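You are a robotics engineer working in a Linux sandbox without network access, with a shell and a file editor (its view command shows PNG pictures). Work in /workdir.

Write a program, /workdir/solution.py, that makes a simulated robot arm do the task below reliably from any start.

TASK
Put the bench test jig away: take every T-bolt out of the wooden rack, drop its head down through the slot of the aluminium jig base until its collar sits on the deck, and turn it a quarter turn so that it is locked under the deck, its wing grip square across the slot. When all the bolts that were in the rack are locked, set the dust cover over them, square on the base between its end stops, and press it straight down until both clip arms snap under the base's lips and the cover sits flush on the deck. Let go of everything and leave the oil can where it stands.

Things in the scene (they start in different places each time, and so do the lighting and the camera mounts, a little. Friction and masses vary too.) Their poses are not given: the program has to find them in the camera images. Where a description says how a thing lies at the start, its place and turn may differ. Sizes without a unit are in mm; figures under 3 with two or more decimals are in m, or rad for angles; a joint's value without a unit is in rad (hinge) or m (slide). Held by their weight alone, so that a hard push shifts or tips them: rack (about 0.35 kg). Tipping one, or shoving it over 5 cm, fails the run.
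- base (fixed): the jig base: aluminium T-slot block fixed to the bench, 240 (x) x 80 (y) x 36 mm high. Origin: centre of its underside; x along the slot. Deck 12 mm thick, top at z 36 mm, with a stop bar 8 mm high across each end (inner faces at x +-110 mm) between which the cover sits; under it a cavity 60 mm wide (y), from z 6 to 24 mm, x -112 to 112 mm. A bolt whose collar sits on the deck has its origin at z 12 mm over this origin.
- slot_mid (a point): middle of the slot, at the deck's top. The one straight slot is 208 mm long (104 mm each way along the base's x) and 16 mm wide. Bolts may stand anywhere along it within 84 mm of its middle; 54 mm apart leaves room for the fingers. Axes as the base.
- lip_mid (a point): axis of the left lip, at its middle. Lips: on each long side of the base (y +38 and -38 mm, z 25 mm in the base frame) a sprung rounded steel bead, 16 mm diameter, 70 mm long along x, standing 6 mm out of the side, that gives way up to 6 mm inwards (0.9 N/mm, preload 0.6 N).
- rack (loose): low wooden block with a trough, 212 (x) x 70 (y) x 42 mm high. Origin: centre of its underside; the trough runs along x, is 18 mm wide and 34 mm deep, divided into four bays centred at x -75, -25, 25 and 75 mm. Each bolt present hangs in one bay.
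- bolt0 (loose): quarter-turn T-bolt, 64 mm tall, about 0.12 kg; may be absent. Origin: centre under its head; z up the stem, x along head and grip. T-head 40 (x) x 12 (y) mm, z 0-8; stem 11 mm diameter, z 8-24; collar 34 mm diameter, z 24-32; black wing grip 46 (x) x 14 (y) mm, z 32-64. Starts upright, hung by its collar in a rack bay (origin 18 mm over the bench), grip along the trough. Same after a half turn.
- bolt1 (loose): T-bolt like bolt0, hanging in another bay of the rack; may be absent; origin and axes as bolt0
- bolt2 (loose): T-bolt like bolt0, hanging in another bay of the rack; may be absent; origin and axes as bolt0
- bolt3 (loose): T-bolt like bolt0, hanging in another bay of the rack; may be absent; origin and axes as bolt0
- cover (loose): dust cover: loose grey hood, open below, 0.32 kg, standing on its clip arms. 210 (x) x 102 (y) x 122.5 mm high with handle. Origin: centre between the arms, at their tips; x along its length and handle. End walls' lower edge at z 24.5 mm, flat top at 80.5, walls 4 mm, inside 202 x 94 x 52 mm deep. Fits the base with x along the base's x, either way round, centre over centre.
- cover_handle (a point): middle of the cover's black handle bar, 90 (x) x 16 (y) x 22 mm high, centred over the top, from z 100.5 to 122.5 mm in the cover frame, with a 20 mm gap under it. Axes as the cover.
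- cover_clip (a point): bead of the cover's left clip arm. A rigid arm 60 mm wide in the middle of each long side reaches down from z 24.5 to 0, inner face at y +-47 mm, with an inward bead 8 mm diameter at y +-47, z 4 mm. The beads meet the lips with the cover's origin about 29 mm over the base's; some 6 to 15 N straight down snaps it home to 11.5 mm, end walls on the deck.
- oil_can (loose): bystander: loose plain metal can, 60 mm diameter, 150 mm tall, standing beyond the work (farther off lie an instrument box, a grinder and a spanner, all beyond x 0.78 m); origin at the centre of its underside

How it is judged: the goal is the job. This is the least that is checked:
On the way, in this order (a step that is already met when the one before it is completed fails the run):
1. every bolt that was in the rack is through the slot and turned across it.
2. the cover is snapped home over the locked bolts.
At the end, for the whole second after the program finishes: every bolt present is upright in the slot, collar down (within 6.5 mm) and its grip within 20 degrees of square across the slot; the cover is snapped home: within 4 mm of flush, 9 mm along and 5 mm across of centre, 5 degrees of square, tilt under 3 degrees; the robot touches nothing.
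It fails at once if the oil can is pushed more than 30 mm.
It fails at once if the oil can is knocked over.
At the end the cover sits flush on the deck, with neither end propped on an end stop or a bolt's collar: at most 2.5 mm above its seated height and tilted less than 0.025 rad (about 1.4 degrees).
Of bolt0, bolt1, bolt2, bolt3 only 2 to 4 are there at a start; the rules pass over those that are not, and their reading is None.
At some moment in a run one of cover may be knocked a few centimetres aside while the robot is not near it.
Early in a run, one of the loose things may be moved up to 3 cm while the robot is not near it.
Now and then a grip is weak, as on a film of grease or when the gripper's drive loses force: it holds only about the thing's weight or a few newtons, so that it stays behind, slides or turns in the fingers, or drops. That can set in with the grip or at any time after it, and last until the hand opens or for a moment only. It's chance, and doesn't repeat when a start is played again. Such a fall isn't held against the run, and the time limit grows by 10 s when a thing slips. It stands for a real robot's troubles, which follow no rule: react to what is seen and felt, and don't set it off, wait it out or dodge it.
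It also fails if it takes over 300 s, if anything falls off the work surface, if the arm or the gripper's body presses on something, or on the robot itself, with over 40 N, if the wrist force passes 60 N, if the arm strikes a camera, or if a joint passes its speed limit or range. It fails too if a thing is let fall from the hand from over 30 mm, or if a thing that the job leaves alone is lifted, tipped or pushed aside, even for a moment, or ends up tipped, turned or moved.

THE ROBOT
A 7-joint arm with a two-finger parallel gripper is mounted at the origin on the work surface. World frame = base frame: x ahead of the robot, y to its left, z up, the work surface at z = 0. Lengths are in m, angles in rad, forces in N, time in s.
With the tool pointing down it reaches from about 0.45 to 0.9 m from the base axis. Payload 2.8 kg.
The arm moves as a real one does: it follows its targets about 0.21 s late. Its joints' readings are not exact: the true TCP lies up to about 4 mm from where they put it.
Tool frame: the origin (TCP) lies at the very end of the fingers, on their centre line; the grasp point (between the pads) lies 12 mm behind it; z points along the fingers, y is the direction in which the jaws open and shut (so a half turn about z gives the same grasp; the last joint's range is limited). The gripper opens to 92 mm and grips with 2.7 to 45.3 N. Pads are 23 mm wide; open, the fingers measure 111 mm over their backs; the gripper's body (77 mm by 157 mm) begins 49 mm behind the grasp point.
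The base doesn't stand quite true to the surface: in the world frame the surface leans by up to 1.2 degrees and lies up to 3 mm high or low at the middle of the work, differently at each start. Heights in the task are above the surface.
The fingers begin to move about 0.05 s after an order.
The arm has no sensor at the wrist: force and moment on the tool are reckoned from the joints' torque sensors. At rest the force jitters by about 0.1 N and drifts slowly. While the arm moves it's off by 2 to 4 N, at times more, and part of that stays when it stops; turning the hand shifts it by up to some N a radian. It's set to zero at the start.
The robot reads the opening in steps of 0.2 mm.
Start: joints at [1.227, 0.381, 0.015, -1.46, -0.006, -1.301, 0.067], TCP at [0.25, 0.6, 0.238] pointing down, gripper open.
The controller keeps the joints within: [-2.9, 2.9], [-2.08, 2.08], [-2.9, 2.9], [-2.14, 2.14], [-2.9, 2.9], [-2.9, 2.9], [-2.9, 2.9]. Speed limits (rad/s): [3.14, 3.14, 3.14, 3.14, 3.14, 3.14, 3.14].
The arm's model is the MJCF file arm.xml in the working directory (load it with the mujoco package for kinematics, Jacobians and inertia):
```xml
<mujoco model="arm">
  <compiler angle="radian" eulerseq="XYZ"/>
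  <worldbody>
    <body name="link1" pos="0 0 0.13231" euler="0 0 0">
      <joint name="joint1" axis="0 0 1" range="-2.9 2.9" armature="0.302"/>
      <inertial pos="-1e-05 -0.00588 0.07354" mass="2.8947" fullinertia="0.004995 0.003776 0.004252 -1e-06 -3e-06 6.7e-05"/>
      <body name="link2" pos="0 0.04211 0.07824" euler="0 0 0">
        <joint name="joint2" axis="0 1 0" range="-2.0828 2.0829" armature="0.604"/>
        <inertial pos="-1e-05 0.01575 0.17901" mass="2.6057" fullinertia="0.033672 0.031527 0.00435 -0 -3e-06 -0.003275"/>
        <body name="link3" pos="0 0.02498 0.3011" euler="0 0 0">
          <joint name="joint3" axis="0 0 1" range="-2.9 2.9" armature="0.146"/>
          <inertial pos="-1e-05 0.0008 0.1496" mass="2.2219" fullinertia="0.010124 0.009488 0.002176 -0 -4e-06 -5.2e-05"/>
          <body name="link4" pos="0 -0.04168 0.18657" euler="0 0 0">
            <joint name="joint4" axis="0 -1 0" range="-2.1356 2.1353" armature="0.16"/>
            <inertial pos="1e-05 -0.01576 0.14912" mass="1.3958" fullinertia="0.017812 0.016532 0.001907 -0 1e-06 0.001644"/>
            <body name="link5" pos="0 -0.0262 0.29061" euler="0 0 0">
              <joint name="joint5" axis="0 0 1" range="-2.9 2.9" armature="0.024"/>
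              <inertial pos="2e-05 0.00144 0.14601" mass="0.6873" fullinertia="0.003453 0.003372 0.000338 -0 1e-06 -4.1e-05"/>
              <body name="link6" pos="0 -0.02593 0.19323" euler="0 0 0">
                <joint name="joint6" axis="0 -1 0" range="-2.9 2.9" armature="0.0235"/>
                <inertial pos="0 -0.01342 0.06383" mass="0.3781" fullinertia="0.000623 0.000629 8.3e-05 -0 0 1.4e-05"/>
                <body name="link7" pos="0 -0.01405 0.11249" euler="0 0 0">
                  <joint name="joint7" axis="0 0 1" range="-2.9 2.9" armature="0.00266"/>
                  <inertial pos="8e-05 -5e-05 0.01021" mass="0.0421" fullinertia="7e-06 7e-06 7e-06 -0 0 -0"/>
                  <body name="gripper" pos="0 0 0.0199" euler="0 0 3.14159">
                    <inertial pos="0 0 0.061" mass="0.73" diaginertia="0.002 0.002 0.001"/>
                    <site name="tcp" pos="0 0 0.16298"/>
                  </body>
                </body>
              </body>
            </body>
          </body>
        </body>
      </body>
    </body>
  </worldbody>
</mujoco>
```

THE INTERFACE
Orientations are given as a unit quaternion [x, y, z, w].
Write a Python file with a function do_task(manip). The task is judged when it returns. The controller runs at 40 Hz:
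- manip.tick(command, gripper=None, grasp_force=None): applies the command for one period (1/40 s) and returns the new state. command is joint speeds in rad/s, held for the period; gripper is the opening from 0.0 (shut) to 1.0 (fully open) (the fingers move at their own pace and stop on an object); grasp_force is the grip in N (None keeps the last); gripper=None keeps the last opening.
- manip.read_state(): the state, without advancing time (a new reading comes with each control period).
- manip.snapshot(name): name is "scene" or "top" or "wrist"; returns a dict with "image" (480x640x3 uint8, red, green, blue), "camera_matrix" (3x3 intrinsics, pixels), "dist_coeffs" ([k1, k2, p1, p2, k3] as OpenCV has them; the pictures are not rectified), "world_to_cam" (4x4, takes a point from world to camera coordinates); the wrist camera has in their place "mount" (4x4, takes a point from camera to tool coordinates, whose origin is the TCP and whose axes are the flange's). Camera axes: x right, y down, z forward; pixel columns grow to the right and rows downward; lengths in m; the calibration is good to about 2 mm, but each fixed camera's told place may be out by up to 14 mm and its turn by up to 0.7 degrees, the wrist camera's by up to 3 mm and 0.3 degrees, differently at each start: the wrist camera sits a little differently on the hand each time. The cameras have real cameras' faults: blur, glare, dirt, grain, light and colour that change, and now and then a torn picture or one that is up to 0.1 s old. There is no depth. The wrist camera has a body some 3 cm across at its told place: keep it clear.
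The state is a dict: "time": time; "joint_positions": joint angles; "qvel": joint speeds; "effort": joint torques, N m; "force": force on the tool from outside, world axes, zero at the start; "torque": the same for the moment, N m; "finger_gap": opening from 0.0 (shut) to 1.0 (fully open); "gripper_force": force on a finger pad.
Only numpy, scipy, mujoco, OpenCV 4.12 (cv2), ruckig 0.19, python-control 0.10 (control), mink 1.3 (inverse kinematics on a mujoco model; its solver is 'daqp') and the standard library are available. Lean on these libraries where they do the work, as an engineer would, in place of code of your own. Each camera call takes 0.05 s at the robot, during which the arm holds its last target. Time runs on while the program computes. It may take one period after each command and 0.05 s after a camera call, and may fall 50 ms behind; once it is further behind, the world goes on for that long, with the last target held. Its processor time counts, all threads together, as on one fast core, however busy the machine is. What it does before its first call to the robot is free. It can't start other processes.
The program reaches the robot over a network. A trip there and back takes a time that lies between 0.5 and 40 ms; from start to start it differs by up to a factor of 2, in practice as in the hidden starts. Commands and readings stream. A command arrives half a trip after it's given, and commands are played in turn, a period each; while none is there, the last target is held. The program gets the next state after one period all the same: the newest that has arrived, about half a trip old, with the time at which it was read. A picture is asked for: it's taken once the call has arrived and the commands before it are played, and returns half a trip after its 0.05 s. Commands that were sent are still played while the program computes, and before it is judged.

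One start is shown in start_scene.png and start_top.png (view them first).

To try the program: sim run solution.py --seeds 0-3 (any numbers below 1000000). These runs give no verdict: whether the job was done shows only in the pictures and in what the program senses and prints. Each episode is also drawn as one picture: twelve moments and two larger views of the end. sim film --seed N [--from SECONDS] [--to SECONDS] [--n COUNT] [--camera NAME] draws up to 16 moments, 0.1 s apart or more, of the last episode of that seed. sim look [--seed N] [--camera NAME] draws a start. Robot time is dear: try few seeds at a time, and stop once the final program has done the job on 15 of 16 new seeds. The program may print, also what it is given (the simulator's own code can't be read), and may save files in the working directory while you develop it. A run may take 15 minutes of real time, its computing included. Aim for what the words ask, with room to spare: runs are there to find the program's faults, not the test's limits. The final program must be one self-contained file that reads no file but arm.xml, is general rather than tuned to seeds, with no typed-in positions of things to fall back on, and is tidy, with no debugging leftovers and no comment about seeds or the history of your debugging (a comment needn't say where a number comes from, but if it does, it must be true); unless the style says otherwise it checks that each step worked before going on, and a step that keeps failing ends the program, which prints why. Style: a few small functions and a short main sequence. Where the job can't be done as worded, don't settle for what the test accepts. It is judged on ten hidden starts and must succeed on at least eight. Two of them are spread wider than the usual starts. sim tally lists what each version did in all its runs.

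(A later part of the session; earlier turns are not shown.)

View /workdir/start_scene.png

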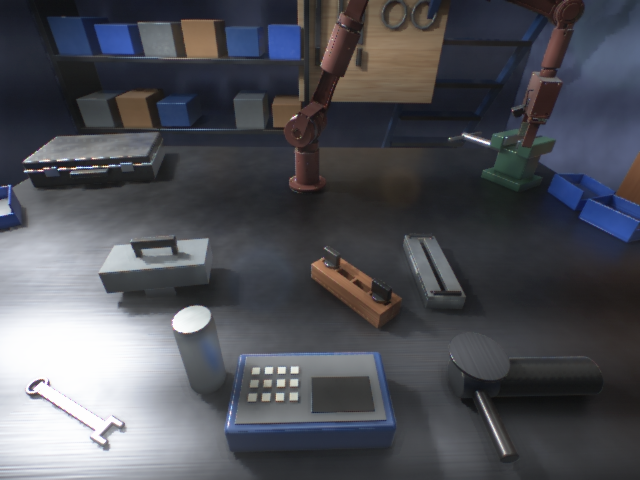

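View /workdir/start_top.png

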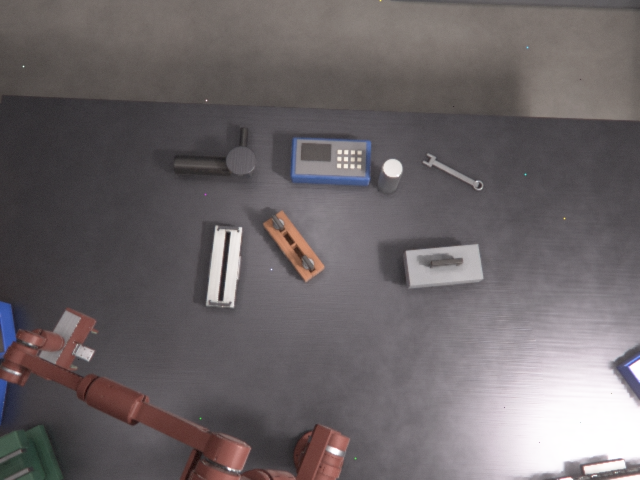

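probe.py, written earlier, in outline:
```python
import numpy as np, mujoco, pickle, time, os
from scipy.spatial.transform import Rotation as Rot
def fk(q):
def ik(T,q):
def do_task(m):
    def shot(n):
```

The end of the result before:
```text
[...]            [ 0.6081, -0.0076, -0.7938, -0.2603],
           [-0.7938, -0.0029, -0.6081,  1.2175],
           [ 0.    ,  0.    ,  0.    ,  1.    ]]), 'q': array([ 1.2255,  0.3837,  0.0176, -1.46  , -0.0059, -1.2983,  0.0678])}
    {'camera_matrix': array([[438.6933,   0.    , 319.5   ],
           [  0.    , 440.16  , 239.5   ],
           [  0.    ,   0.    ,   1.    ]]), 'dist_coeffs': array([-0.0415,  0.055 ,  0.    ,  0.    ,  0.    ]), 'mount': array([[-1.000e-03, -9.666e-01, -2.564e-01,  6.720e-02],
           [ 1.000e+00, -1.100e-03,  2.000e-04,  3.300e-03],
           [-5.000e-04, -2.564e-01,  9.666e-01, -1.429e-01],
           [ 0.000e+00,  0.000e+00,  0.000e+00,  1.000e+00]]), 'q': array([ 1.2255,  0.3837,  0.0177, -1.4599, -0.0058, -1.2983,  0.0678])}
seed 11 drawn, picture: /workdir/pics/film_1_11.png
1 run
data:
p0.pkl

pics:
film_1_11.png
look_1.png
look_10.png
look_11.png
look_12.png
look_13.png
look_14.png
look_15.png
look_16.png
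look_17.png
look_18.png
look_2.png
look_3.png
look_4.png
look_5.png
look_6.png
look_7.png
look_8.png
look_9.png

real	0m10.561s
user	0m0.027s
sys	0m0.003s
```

```bash
cd /workdir; cat > v.py <<'E'
import pickle,cv2,numpy as np
from probe import fk
shots,log=pickle.load(open('data/p0.pkl','rb'))
ims=[shots[i]['image'][...,::-1] for i in (0,1,3,4,6,7,8,9,10)]
cv2.imwrite('m.png',np.vstack([np.hstack(ims[i:i+3]) for i in (0,3,6)]))
np.set_printoptions(precision=4,suppress=True,linewidth=200)
for i in list(range(0,170,4)):
    q,s=log[i]; print(round(s['time'],3),(fk(q)[:3,3]*1e3).round(1),((fk(s['joint_positions'])[:3,3]-fk(q)[:3,3])*1e3).round(2),np.round(s['force'],1),(np.array(s['joint_positions'])-q)*1e3,s['finger_gap'])
E
python v.py
```

View /workdir/m.png

```text
0.458 [250.1 600.9 236.5] [-0.    0.06  0.04] [ 0.3 -0.2  0.2] [-0.0154  0.0421  0.0673  0.1536 -0.0298 -0.0461 -0.0102] 0.9999344835116837
0.558 [252.1 600.  236.4] [-1.94  1.01  0.19] [ 0.6 -0.4  0.2] [ 3.3571  0.1617  0.0298  0.6242 -0.1027 -0.3196 -2.8398] 0.9999344835116837
0.658 [260.6 595.8 236.1] [-10.39   5.18   0.5 ] [ 0.3 -0.2 -0.1] [ 17.7574   1.0577   0.0363   2.5375  -0.056   -1.4352 -14.2333] 0.9999344835116837
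0.758 [278.2 586.6 235.3] [-26.79  13.77   1.22] [-1.6 -1.6  1.2] [ 46.1062   2.7272   0.0887   6.4221  -0.109   -3.892  -34.0509] 0.9999344835116837
0.858 [304.9 571.2 234.2] [-44.39  25.21   3.15] [-2.   1.8  3.6] [ 78.0576   4.2437   0.162   12.6816   0.0156  -7.4132 -61.5576] 0.9999344835116837
0.958 [339.3 548.9 232.6] [-60.89  38.16   4.76] [-1.6 -0.4  0.3] [110.406    5.1237   0.0535  17.3524   0.0043 -10.5699 -87.9519] 0.9999344835116837
1.058 [378.1 519.6 230.8] [-73.67  52.54   5.6 ] [-2.5  0.2  1.6] [ 139.7482    6.6185   -0.0819   21.2188   -0.1273  -12.8245 -112.3201] 0.9999344835116837
1.158 [417.8 484.4 228.8] [-80.42  66.54   6.19] [-2.9  1.   0.8] [ 162.0702    7.8747   -0.2524   24.1994   -0.2446  -14.4677 -130.9039] 0.9999344835116837
1.258 [454.9 445.4 226.7] [-80.02  77.64   6.48] [-1.7  2.7  0. ] [ 174.2315    8.6893   -0.606    25.8933   -0.3684  -15.3694 -141.2359] 0.9999344835116837
1.358 [486.7 405.9 224.8] [-73.15  83.46   6.61] [-2.6  1.   1.1] [ 174.6668    8.6696   -1.0725   26.1057   -0.4783  -15.4772 -142.1757] 0.9999344835116837
1.458 [511.8 369.4 223.1] [-61.12  81.88   6.34] [-2.   1.4  0.7] [ 161.7615    8.101    -1.2677   24.698    -0.6118  -14.6926 -133.3432] 0.9999344835116837
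1.558 [529.8 339.2 221.7] [-45.58  71.12   5.85] [-3.2  2.   0.7] [ 137.8541    7.0138   -4.8208   21.851    -0.887   -13.167  -112.8453] 0.9999344835116837
1.658 [541.4 317.5 220.8] [-31.41  55.78   5.27] [-2.6  1.4  2.3] [107.9085   5.1849  -6.8704  17.9275  -1.053  -11.027  -88.2296] 0.9999344835116837
1.758 [547.6 305.1 220.2] [-19.27  38.05   4.46] [-2.1  0.6  0.8] [ 74.3767   3.2766  -6.9402  13.5589  -1.0819  -8.6292 -61.1471] 0.9999344835116837
1.858 [549.8 300.4 220. ] [-9.33 20.23  3.64] [-2.   2.   0.1] [ 42.1189   1.395   -6.8634   9.2213  -1.1212  -6.1885 -34.9751] 0.9999344835116837
1.958 [550. 300. 220.] [-2.8   6.71  2.97] [-2.8  0.7 -0.4] [ 18.3375  -0.2245  -6.8639   5.5693  -1.045   -4.3623 -16.0193] 0.9999344835116837
2.058 [550. 300. 220.] [-0.21  0.25  2.54] [-2.1  1.8  1.2] [ 7.1768 -1.4229 -6.6103  3.0058 -1.0389 -3.4173 -6.3385] 0.9999344835116837
2.158 [550. 300. 220.] [-0.42  0.13  2.2 ] [-1.   2.4  2.3] [ 3.4084 -2.1342 -2.5639  1.6022 -1.0524 -2.9573 -2.3508] 0.9999344835116837
2.258 [550. 300. 220.] [-1.87  2.55  2.04] [-0.7 -0.5  1.9] [ 5.7806 -2.5024 -0.4065  0.9378 -0.7786 -2.7432 -1.1766] 0.9999344835116837
2.358 [550. 300. 220.] [-2.12  2.66  2.01] [-0.8 -0.4  1.5] [ 5.9722 -2.7409 -0.3492  0.5849 -0.5052 -2.7234 -0.6424] 0.9999344835116837
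2.458 [550. 300. 220.] [-1.3   1.03  1.95] [-1.7  1.6  3.3] [ 3.079  -2.7612 -0.3558  0.416  -0.5189 -2.6922 -0.5372] 0.9999344835116837
2.625 [550. 300. 220.] [-0.6  -0.37  1.85] [-2.9  1.3  0.8] [ 0.562  -2.7497 -0.5213  0.2443 -0.1263 -2.5714 -0.4124] 0.9999344835116837
2.725 [550.2 298.9 220. ] [-0.59  0.37  1.88] [-2.9  1.6  0.4] [ 1.8127 -2.0869 -0.7841  1.1942 -0.1319 -2.7443  1.1502] 0.9999344835116837
2.825 [551.  294.5 220.1] [-1.32  4.33  1.76] [-2.   1.9  0.8] [ 8.2218  0.5441 -1.1763  4.4627 -0.2098 -3.5455  7.8078] 0.9999344835116837
2.925 [552.5 285.2 220.3] [-2.69 11.95  1.62] [-1.8  2.9  1.2] [20.1862  5.2135 -1.4749 10.4798 -0.3115 -4.9577 19.0744] 0.9999344835116837
3.025 [554.6 270.8 220.5] [-4.61 22.76  1.47] [-1.8  3.1  1.1] [37.2359 11.2751 -1.7824 18.2858 -0.2485 -6.6907 33.2955] 0.9999344835116837
3.125 [556.7 251.6 220.7] [-5.68 33.51  1.41] [-2.2  2.7  0.8] [53.8191 17.5896 -1.8623 26.5562 -0.0051 -8.5845 48.0238] 0.9999344835116837
3.225 [558.4 228.8 220.9] [-5.13 41.82  1.46] [-3.2  3.1 -0.6] [ 66.6299  23.2284  -1.8852  33.9437  -0.1851 -10.2646  61.9653] 0.9999344835116837
3.325 [559.2 204.  221. ] [-3.51 47.58  1.59] [-1.4  3.5  0.1] [ 75.9491  27.5507  -2.0444  39.587   -0.508  -11.5786  72.2767] 0.9999344835116837
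3.425 [558.8 179.1 220.9] [-1.24 50.14  1.87] [-2.3  2.7  2.2] [ 80.903   29.8379  -2.4673  42.7235  -0.8158 -12.3101  78.1191] 0.9999344835116837
3.525 [557.5 155.7 220.8] [ 1.14 49.23  2.14] [-2.8  2.   2.2] [ 80.4064  29.9505  -2.5409  42.9791  -1.1215 -12.4344  78.2643] 0.9999344835116837
3.625 [555.5 135.6 220.6] [ 3.43 43.77  2.37] [-1.3  3.5  0.1] [ 72.3812  27.7537  -2.6202  40.2866  -1.0444 -11.8334  71.7777] 0.9999344835116837
3.725 [553.3 119.7 220.4] [ 4.61 35.34  2.6 ] [-2.   3.2  0.9] [ 61.7087  23.5148  -4.8093  34.9575  -1.269  -10.7134  60.8068] 0.9999344835116837
3.825 [551.6 108.7 220.2] [ 4.34 26.92  2.58] [-1.   0.7  0.7] [48.052  17.768  -4.1607 27.5705 -1.0798 -9.0887 46.3584] 0.9999344835116837
3.925 [550.5 102.5 220.1] [ 3.22 17.86  2.45] [-2.7  3.   0.9] [33.3243 11.3504 -3.9303 19.2268 -0.7918 -7.1861 32.3392] 0.9999344835116837
4.025 [550.  100.2 220. ] [1.74 9.41 2.23] [-2.5  2.   2. ] [19.6505  5.3314 -4.0468 11.2639 -0.5191 -5.3101 18.4326] 0.9999344835116837
4.125 [550. 100. 220.] [0.49 3.38 2.03] [-2.1  2.4  2.4] [ 9.66    0.8751 -3.9797  5.3431 -0.2899 -3.8946  7.9288] 0.9999344835116837
4.225 [550. 100. 220.] [-0.28  0.89  1.81] [-1.4  3.   2.1] [ 4.9011 -1.3141 -3.2908  2.2126 -0.0588 -3.1112  2.5028] 0.9999344835116837
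4.325 [550. 100. 220.] [-0.61  0.08  1.71] [-1.7  2.   0.6] [ 3.2432 -2.1751 -2.9013  0.9714 -0.006  -2.7979  0.3282] 0.9999344835116837
4.425 [550. 100. 220.] [-0.76 -0.05  1.65] [-0.9  1.8  0.8] [ 2.7534 -2.4654 -2.5707  0.4877 -0.0011 -2.6973 -0.464 ] 0.9999344835116837
4.525 [550. 100. 220.] [-0.79 -0.13  1.69] [-0.7  2.5  0.9] [ 2.5267 -2.6476 -2.4261  0.3457 -0.0647 -2.6392 -0.7145] 0.9999344835116837
4.625 [550. 100. 220.] [-0.81 -0.17  1.66] [-1.   2.1  1.1] [ 2.345  -2.6819 -2.308   0.2518 -0.0569 -2.5922 -0.714 ] 0.9999344835116837
4.792 [550. 100. 220.] [-0.84 -0.29  1.68] [0.  2.4 1.1] [ 2.1342 -2.7789 -2.2763  0.1655 -0.0773 -2.6448 -0.6978] 0.9999344835116837
```

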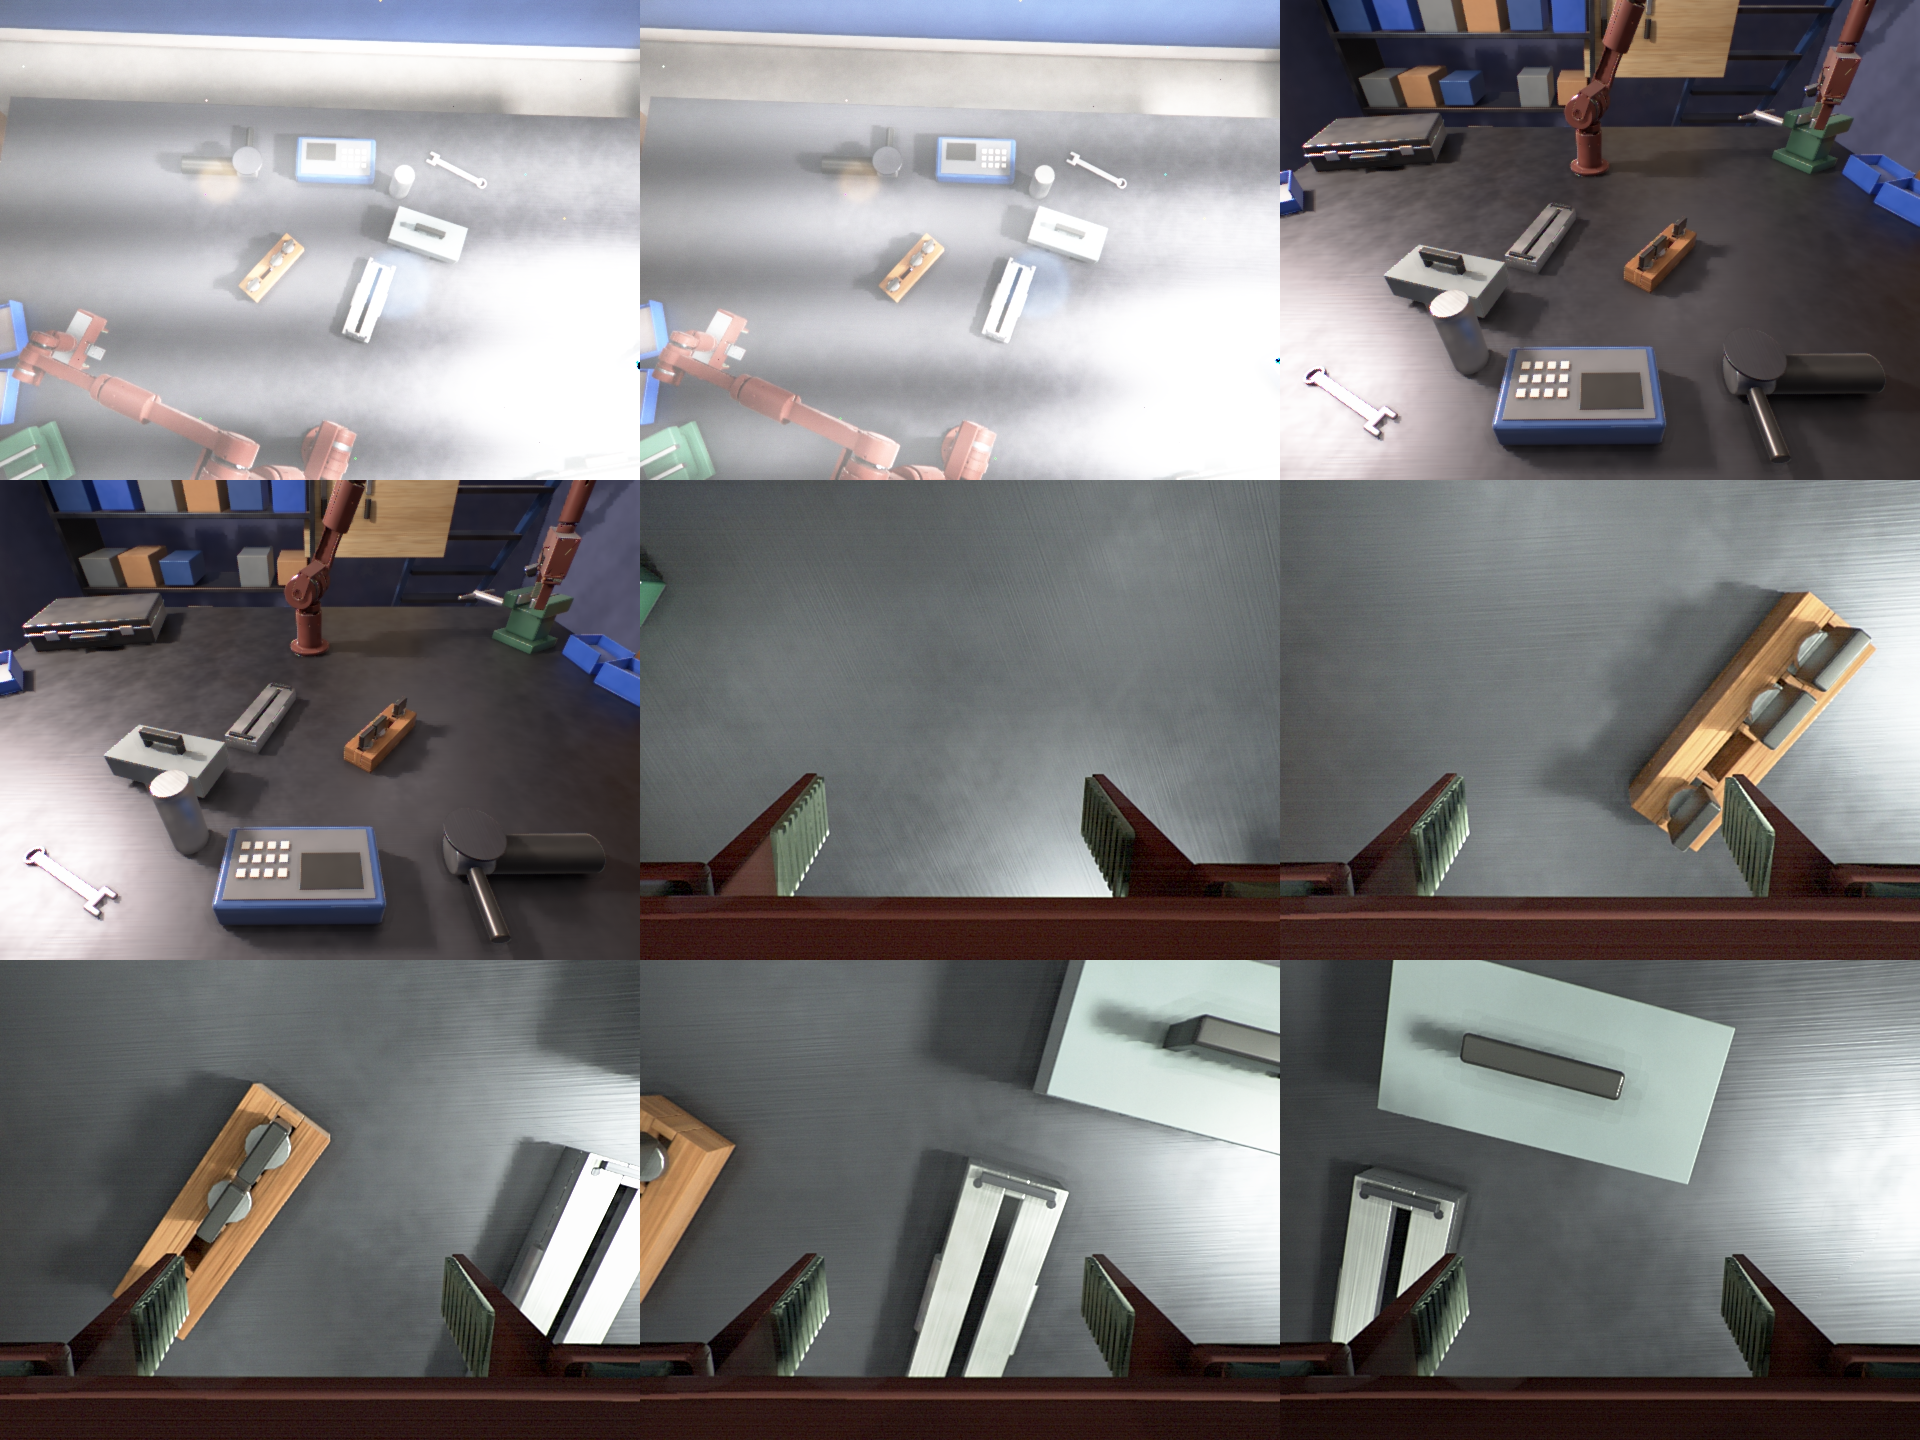

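```bash
cd /workdir; cat > v.py <<'E'
import pickle,cv2,numpy as np
from probe import fk,ik
from scipy.optimize import least_squares
from scipy.signal import lsim
shots,log=pickle.load(open('data/p0.pkl','rb'))
np.set_printoptions(precision=4,suppress=True,linewidth=200)
Q=np.array([l[0] for l in log]);Mq=np.array([l[1]['joint_positions'] for l in log])
def sim(p,x):
    t=np.arange(len(x))*.025
    x=np.interp(t-p[0],t,x); y=x.copy()
    for tau in p[1:]:
        a=1-np.exp(-.025/abs(tau)); z=y.copy()
        for i in range(1,len(y)): z[i]=z[i-1]+a*(y[i]-z[i-1])
        y=z
    return y
for j in (0,1,3,5,6):
  for p0 in ([.1,.1],[.05,.07,.09]):
    r=least_squares(lambda p:sim(p[1:],Q[:,j])+p[0]-Mq[:,j],[0]+p0); print(j,r.x,np.std(r.fun)*1e3)
d=shots[0]; C=np.linalg.inv(d['world_to_cam'])
def w(u,v,z):
    r=C[:3,:3]@np.linalg.inv(d['camera_matrix'])@[u,v,1]; return C[:3,3]+r*(z-C[2,3])/r[2]
for p in [(370,298,.036),(272,267,.04),(428,232,.08),(403,175,.15),(234,340,.04),(255,195,.04),(465,238,.04),(200,270,.04)]: print(p,w(*p))
cv2.imwrite('m.png',np.hstack([cv2.resize(shots[9]['image'][170:420,230:480,::-1],None,fx=3.5,fy=3.5,interpolation=cv2.INTER_CUBIC),cv2.resize(shots[8]['image'][110:360,100:350,::-1],None,fx=3.5,fy=3.5,interpolation=cv2.INTER_CUBIC)]))
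q=shots[7]['q']
for z in (.05,.1,.15):
  for x in (.4,.42,.44,.46,.85,.9):
    T=np.diag([1.,-1,-1,1]);T[:3,3]=x,0,z; print(x,z,ik(T,q))
E
python v.py
```

View /workdir/m.png

```text
0 [0.0019 0.1404 0.0819] 1.443118191530039
0 [ 0.0019  0.1404 -0.0005  0.0819] 1.4431181915302467
1 [-0.0026  0.1253  0.1007] 0.9532590962668809
1 [-0.0026  0.1253  0.      0.1007] 0.9532590962819469
3 [0.0005 0.1192 0.1116] 1.1960474386144175
3 [0.0005 0.1192 0.0016 0.1116] 1.1960474391240432
5 [-0.0024  0.0952  0.1358] 0.5129832360110426
5 [-0.0024  0.0499  0.096   0.096 ] 0.5074027305938063
6 [-0.0008  0.1196  0.1051] 0.7941680462042413
6 [-0.0007  0.09    0.084   0.0618] 0.7791359114532921
(370, 298, 0.036) [ 0.4158 -0.1163  0.036 ]
(272, 267, 0.04) [0.4952 0.1757 0.04  ]
(428, 232, 0.08) [ 0.6113 -0.2777  0.08  ]
(403, 175, 0.15) [ 0.7588 -0.1927  0.15  ]
(234, 340, 0.04) [0.2772 0.2728 0.04  ]
(255, 195, 0.04) [0.7144 0.2398 0.04  ]
(465, 238, 0.04) [ 0.6076 -0.3956  0.04  ]
(200, 270, 0.04) [0.4773 0.3872 0.04  ]
0.4 0.05 [ 0.086   0.1262  0.017  -2.2498 -0.0031 -0.7656  0.1051]
0.42 0.05 [ 0.0813  0.1623  0.017  -2.2061 -0.0039 -0.7733  0.101 ]
0.44 0.05 [ 0.0771  0.1975  0.017  -2.1616 -0.0047 -0.7824  0.0972]
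0.46 0.05 [ 0.0733  0.2321  0.017  -2.1165 -0.0055 -0.793   0.0938]
0.85 0.05 [ 0.0399  0.9279  0.017  -0.9727 -0.0144 -1.2411  0.0548]
0.9 0.05 [ 0.0392  1.0602  0.017  -0.7242 -0.0152 -1.3573  0.0508]
0.4 0.1 [ 0.0854  0.0391  0.017  -2.2069 -0.0009 -0.8956  0.103 ]
0.42 0.1 [ 0.0809  0.0784  0.017  -2.1645 -0.0017 -0.8987  0.0989]
0.44 0.1 [ 0.0767  0.1167  0.017  -2.1213 -0.0025 -0.9036  0.0952]
0.46 0.1 [ 0.073   0.1542  0.017  -2.0772 -0.0033 -0.9102  0.0919]
0.85 0.1 [ 0.0402  0.8918  0.017  -0.931  -0.0137 -1.319   0.0543]
0.9 0.1 [ 0.0396  1.0326  0.017  -0.6712 -0.0148 -1.4378  0.0503]
0.4 0.15 [ 0.0848 -0.0325  0.017  -2.1527  0.0006 -1.0214  0.1015]
0.42 0.15 [ 0.0803  0.0089  0.017  -2.1117 -0.0002 -1.021   0.0974]
0.44 0.15 [ 0.0763  0.0493  0.017  -2.0698 -0.001  -1.0225  0.0938]
0.46 0.15 [ 0.0726  0.0888  0.017  -2.027  -0.0018 -1.0258  0.0905]
0.85 0.15 [ 0.0405  0.8645  0.017  -0.8741 -0.0131 -1.403   0.0538]
0.9 0.15 [ 0.0402  1.0175  0.017  -0.5957 -0.0145 -1.5285  0.0497]
```

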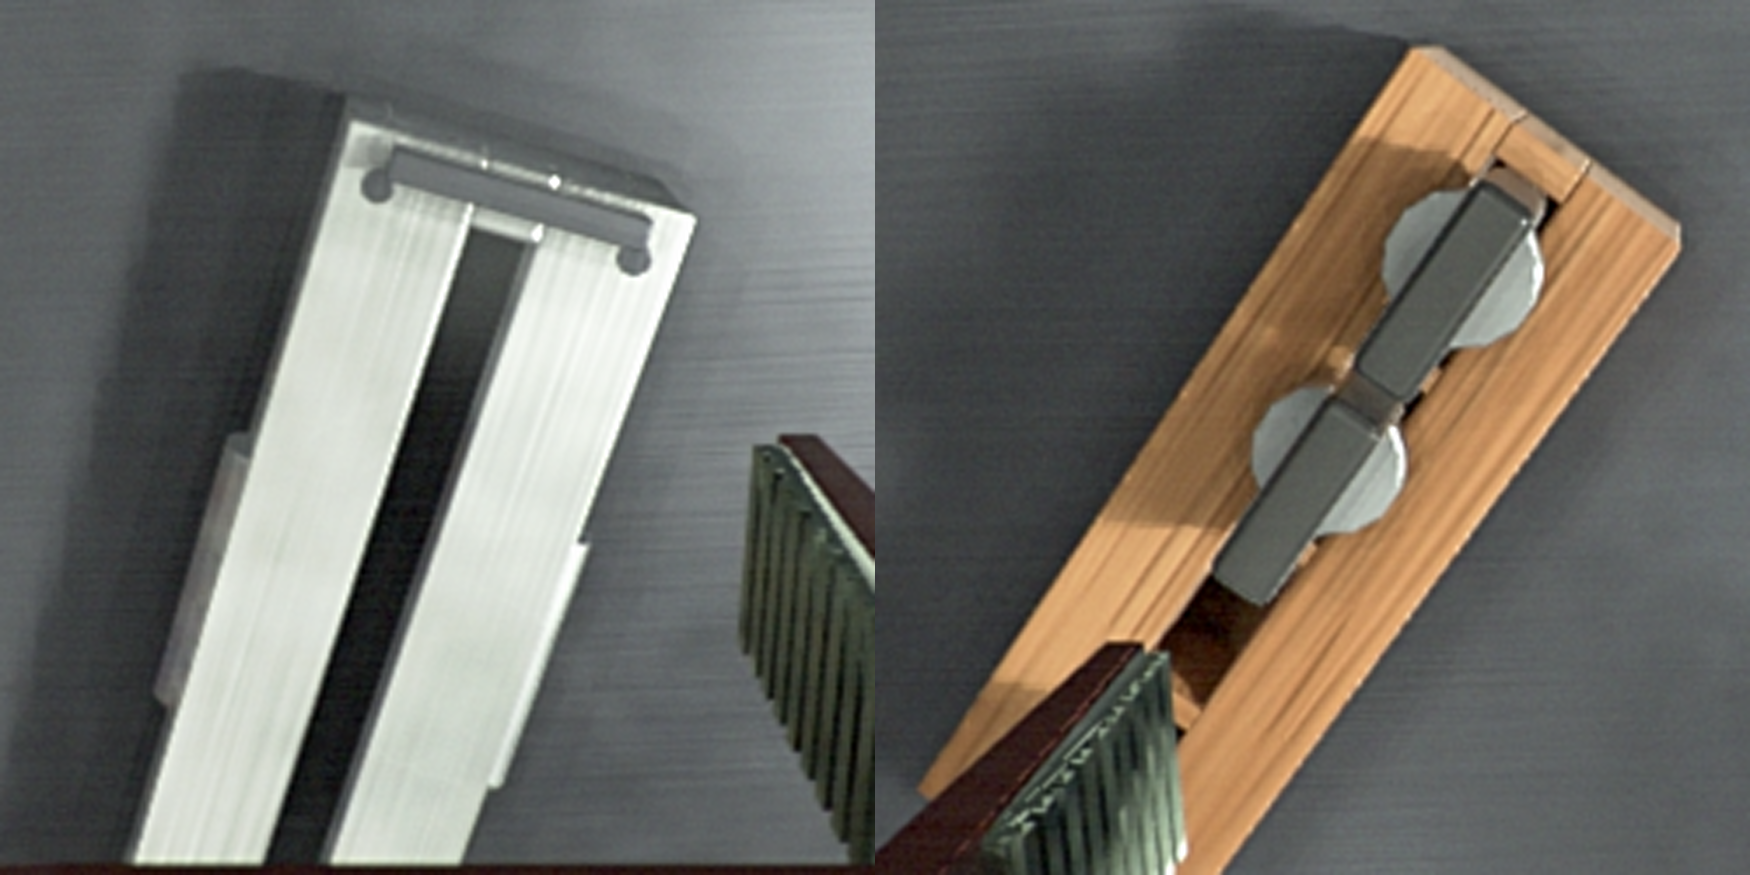

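```bash
cd /workdir; cat > v.py <<'E'
import pickle,cv2,numpy as np
from probe import fk,ik
shots,log=pickle.load(open('data/p0.pkl','rb'))
np.set_printoptions(precision=4,suppress=True,linewidth=200)
def w(i,u,v,z):
    d=shots[i]; C=np.linalg.inv(d['world_to_cam']) if 'world_to_cam' in d else fk(d['q'])@d['mount']
    r=C[:3,:3]@np.linalg.inv(d['camera_matrix'])@[u,v,1]; return C[:3,3]+r*(z-C[2,3])/r[2]
print(w(9,374,237,.036),w(9,316,416,.036))
print(w(0,381,264,.036),w(0,357,335,.036))
print(w(3,279,208,.036),w(3,243,260,.036))
print(w(7,557,146,.042),w(7,385,352,.042))
E
python v.py
```

```text
[ 0.5285 -0.1454  0.036 ] [ 0.3713 -0.0917  0.036 ]
[ 0.5187 -0.1465  0.036 ] [ 0.3065 -0.0813  0.036 ]
[ 0.3302 -0.0889  0.036 ] [ 0.5492 -0.1498  0.036 ]
[0.5914 0.1227 0.042 ] [0.4335 0.2487 0.042 ]
```

```bash
cd /workdir; cat > v.py <<'E'
import numpy as np,mujoco
from probe import fk,M,D
from scipy.optimize import minimize
np.set_printoptions(precision=3,suppress=True,linewidth=200)
for z in (.05,.12):
 for sg in (1,-1):
  q=np.array([0,.2,0,-2.1,0,-.8,0])
  for q3 in sg*np.arange(0,1.9,.2):
    def con(q):
        T=fk(q); return [T[0,2],T[1,2],T[2,3]-z,T[1,3],q[2]-q3,q[6]]
    r=minimize(lambda q:fk(q)[0,3],q,constraints={'type':'eq','fun':con},bounds=[(-2.8,2.8),(-2,2),(-2.8,2.8),(-2.11,0),(-2.8,2.8),(-2.8,2.8),(-2.8,2.8)],method='SLSQP')
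    q=r.x;T=fk(q); print(z,round(r.fun,3),q,'elbow',D.xpos[4],'yaw',np.arctan2(T[1,0],T[0,0]).round(2))
E
python v.py
```

```text
0.05 0.462 [ 0.088  0.238  0.    -2.11   0.    -0.794  0.   ] elbow [0.112 0.035 0.685] yaw 0.09
0.05 0.476 [-0.093  0.235  0.2   -2.11  -0.064 -0.802  0.   ] elbow [0.123 0.015 0.683] yaw 0.15
0.05 0.49 [-0.27   0.241  0.4   -2.11  -0.128 -0.813  0.   ] elbow [ 0.135 -0.008  0.68 ] yaw 0.21
0.05 0.504 [-0.442  0.256  0.6   -2.11  -0.196 -0.828  0.   ] elbow [ 0.146 -0.033  0.676] yaw 0.28
0.05 0.517 [-0.607  0.284  0.8   -2.11  -0.271 -0.849  0.   ] elbow [ 0.158 -0.063  0.67 ] yaw 0.35
0.05 0.528 [-0.764  0.331  1.    -2.11  -0.362 -0.881  0.   ] elbow [ 0.169 -0.1    0.66 ] yaw 0.45
0.05 0.539 [-0.91   0.408  1.2   -2.11  -0.478 -0.934  0.   ] elbow [ 0.182 -0.149  0.643] yaw 0.56
0.05 0.548 [-1.034  0.539  1.4   -2.11  -0.631 -1.029  0.   ] elbow [ 0.197 -0.215  0.608] yaw 0.7
0.05 0.555 [-1.12   0.761  1.6   -2.11  -0.829 -1.208  0.   ] elbow [ 0.221 -0.3    0.535] yaw 0.86
0.05 0.56 [-1.141  1.094  1.8   -2.11  -1.049 -1.508  0.   ] elbow [ 0.258 -0.379  0.398] yaw 1.01
0.05 0.462 [ 0.088  0.238  0.    -2.11   0.    -0.794  0.   ] elbow [0.112 0.035 0.685] yaw 0.09
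0.05 0.447 [ 0.273  0.249 -0.2   -2.11   0.069 -0.788  0.   ] elbow [0.101 0.056 0.685] yaw 0.03
0.05 0.433 [ 0.46   0.272 -0.4   -2.11   0.148 -0.786  0.   ] elbow [0.091 0.077 0.685] yaw -0.03
0.05 0.42 [ 0.645  0.31  -0.6   -2.11   0.246 -0.788  0.   ] elbow [0.081 0.102 0.682] yaw -0.11
0.05 0.407 [ 0.823  0.374 -0.8   -2.11   0.374 -0.8    0.   ] elbow [0.074 0.136 0.675] yaw -0.21
0.05 0.395 [ 0.98   0.481 -1.    -2.11   0.551 -0.837  0.   ] elbow [0.071 0.186 0.659] yaw -0.35
0.05 0.384 [ 1.094  0.663 -1.2   -2.11   0.796 -0.932  0.   ] elbow [0.078 0.263 0.619] yaw -0.57
0.05 0.375 [ 1.128  0.957 -1.4   -2.11   1.087 -1.143  0.   ] elbow [0.106 0.365 0.525] yaw -0.82
0.05 0.371 [ 1.069  1.33  -1.6   -2.11   1.348 -1.472  0.   ] elbow [0.163 0.439 0.368] yaw -1.03
0.05 0.373 [ 0.94   1.674 -1.8   -2.11   1.543 -1.82   0.   ] elbow [0.227 0.44  0.2  ] yaw -1.16
0.12 0.435 [ 0.094  0.081  0.    -2.11   0.    -0.95   0.   ] elbow [0.037 0.029 0.697] yaw 0.09
0.12 0.449 [-0.098  0.08   0.2   -2.11  -0.02  -0.953  0.   ] elbow [0.05  0.021 0.696] yaw 0.11
0.12 0.462 [-0.285  0.082  0.4   -2.11  -0.039 -0.956  0.   ] elbow [0.062 0.012 0.695] yaw 0.14
0.12 0.475 [-0.466  0.088  0.6   -2.11  -0.061 -0.96   0.   ] elbow [ 0.074 -0.001  0.694] yaw 0.17
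0.12 0.487 [-0.642  0.099  0.8   -2.11  -0.086 -0.965  0.   ] elbow [ 0.085 -0.016  0.693] yaw 0.21
0.12 0.497 [-0.811  0.117  1.    -2.11  -0.119 -0.972  0.   ] elbow [ 0.095 -0.036  0.691] yaw 0.25
0.12 0.506 [-0.972  0.149  1.2   -2.11  -0.167 -0.984  0.   ] elbow [ 0.105 -0.062  0.687] yaw 0.32
0.12 0.515 [-1.119  0.213  1.4   -2.11  -0.248 -1.009  0.   ] elbow [ 0.116 -0.103  0.679] yaw 0.41
0.12 0.523 [-1.231  0.356  1.6   -2.11  -0.406 -1.079  0.   ] elbow [ 0.134 -0.174  0.653] yaw 0.57
0.12 0.532 [-1.262  0.672  1.8   -2.11  -0.683 -1.286  0.   ] elbow [ 0.175 -0.296  0.567] yaw 0.82
0.12 0.435 [ 0.094  0.081  0.    -2.11   0.    -0.95   0.   ] elbow [0.037 0.029 0.697] yaw 0.09
0.12 0.422 [ 0.291  0.085 -0.2   -2.11   0.021 -0.948  0.   ] elbow [0.024 0.035 0.697] yaw 0.08
0.12 0.409 [ 0.493  0.094 -0.4   -2.11   0.045 -0.946  0.   ] elbow [0.012 0.039 0.698] yaw 0.07
0.12 0.397 [ 0.698  0.109 -0.6   -2.11   0.076 -0.943  0.   ] elbow [0.002 0.044 0.698] yaw 0.06
0.12 0.387 [ 0.902  0.135 -0.8   -2.11   0.119 -0.941  0.   ] elbow [-0.008  0.052  0.698] yaw 0.04
0.12 0.378 [ 1.098  0.183 -1.    -2.11   0.191 -0.941  0.   ] elbow [-0.015  0.069  0.696] yaw -0.01
0.12 0.369 [ 1.263  0.287 -1.2   -2.11   0.33  -0.952  0.   ] elbow [-0.019  0.112  0.689] yaw -0.12
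0.12 0.357 [ 1.333  0.528 -1.4   -2.11   0.619 -1.027  0.   ] elbow [-0.009  0.218  0.653] yaw -0.39
0.12 0.346 [ 1.243  0.946 -1.6   -2.11   1.006 -1.287  0.   ] elbow [0.055 0.373 0.53 ] yaw -0.79
0.12 0.344 [ 1.058  1.371 -1.8   -2.11   1.281 -1.66   0.   ] elbow [0.164 0.447 0.347] yaw -1.09
```

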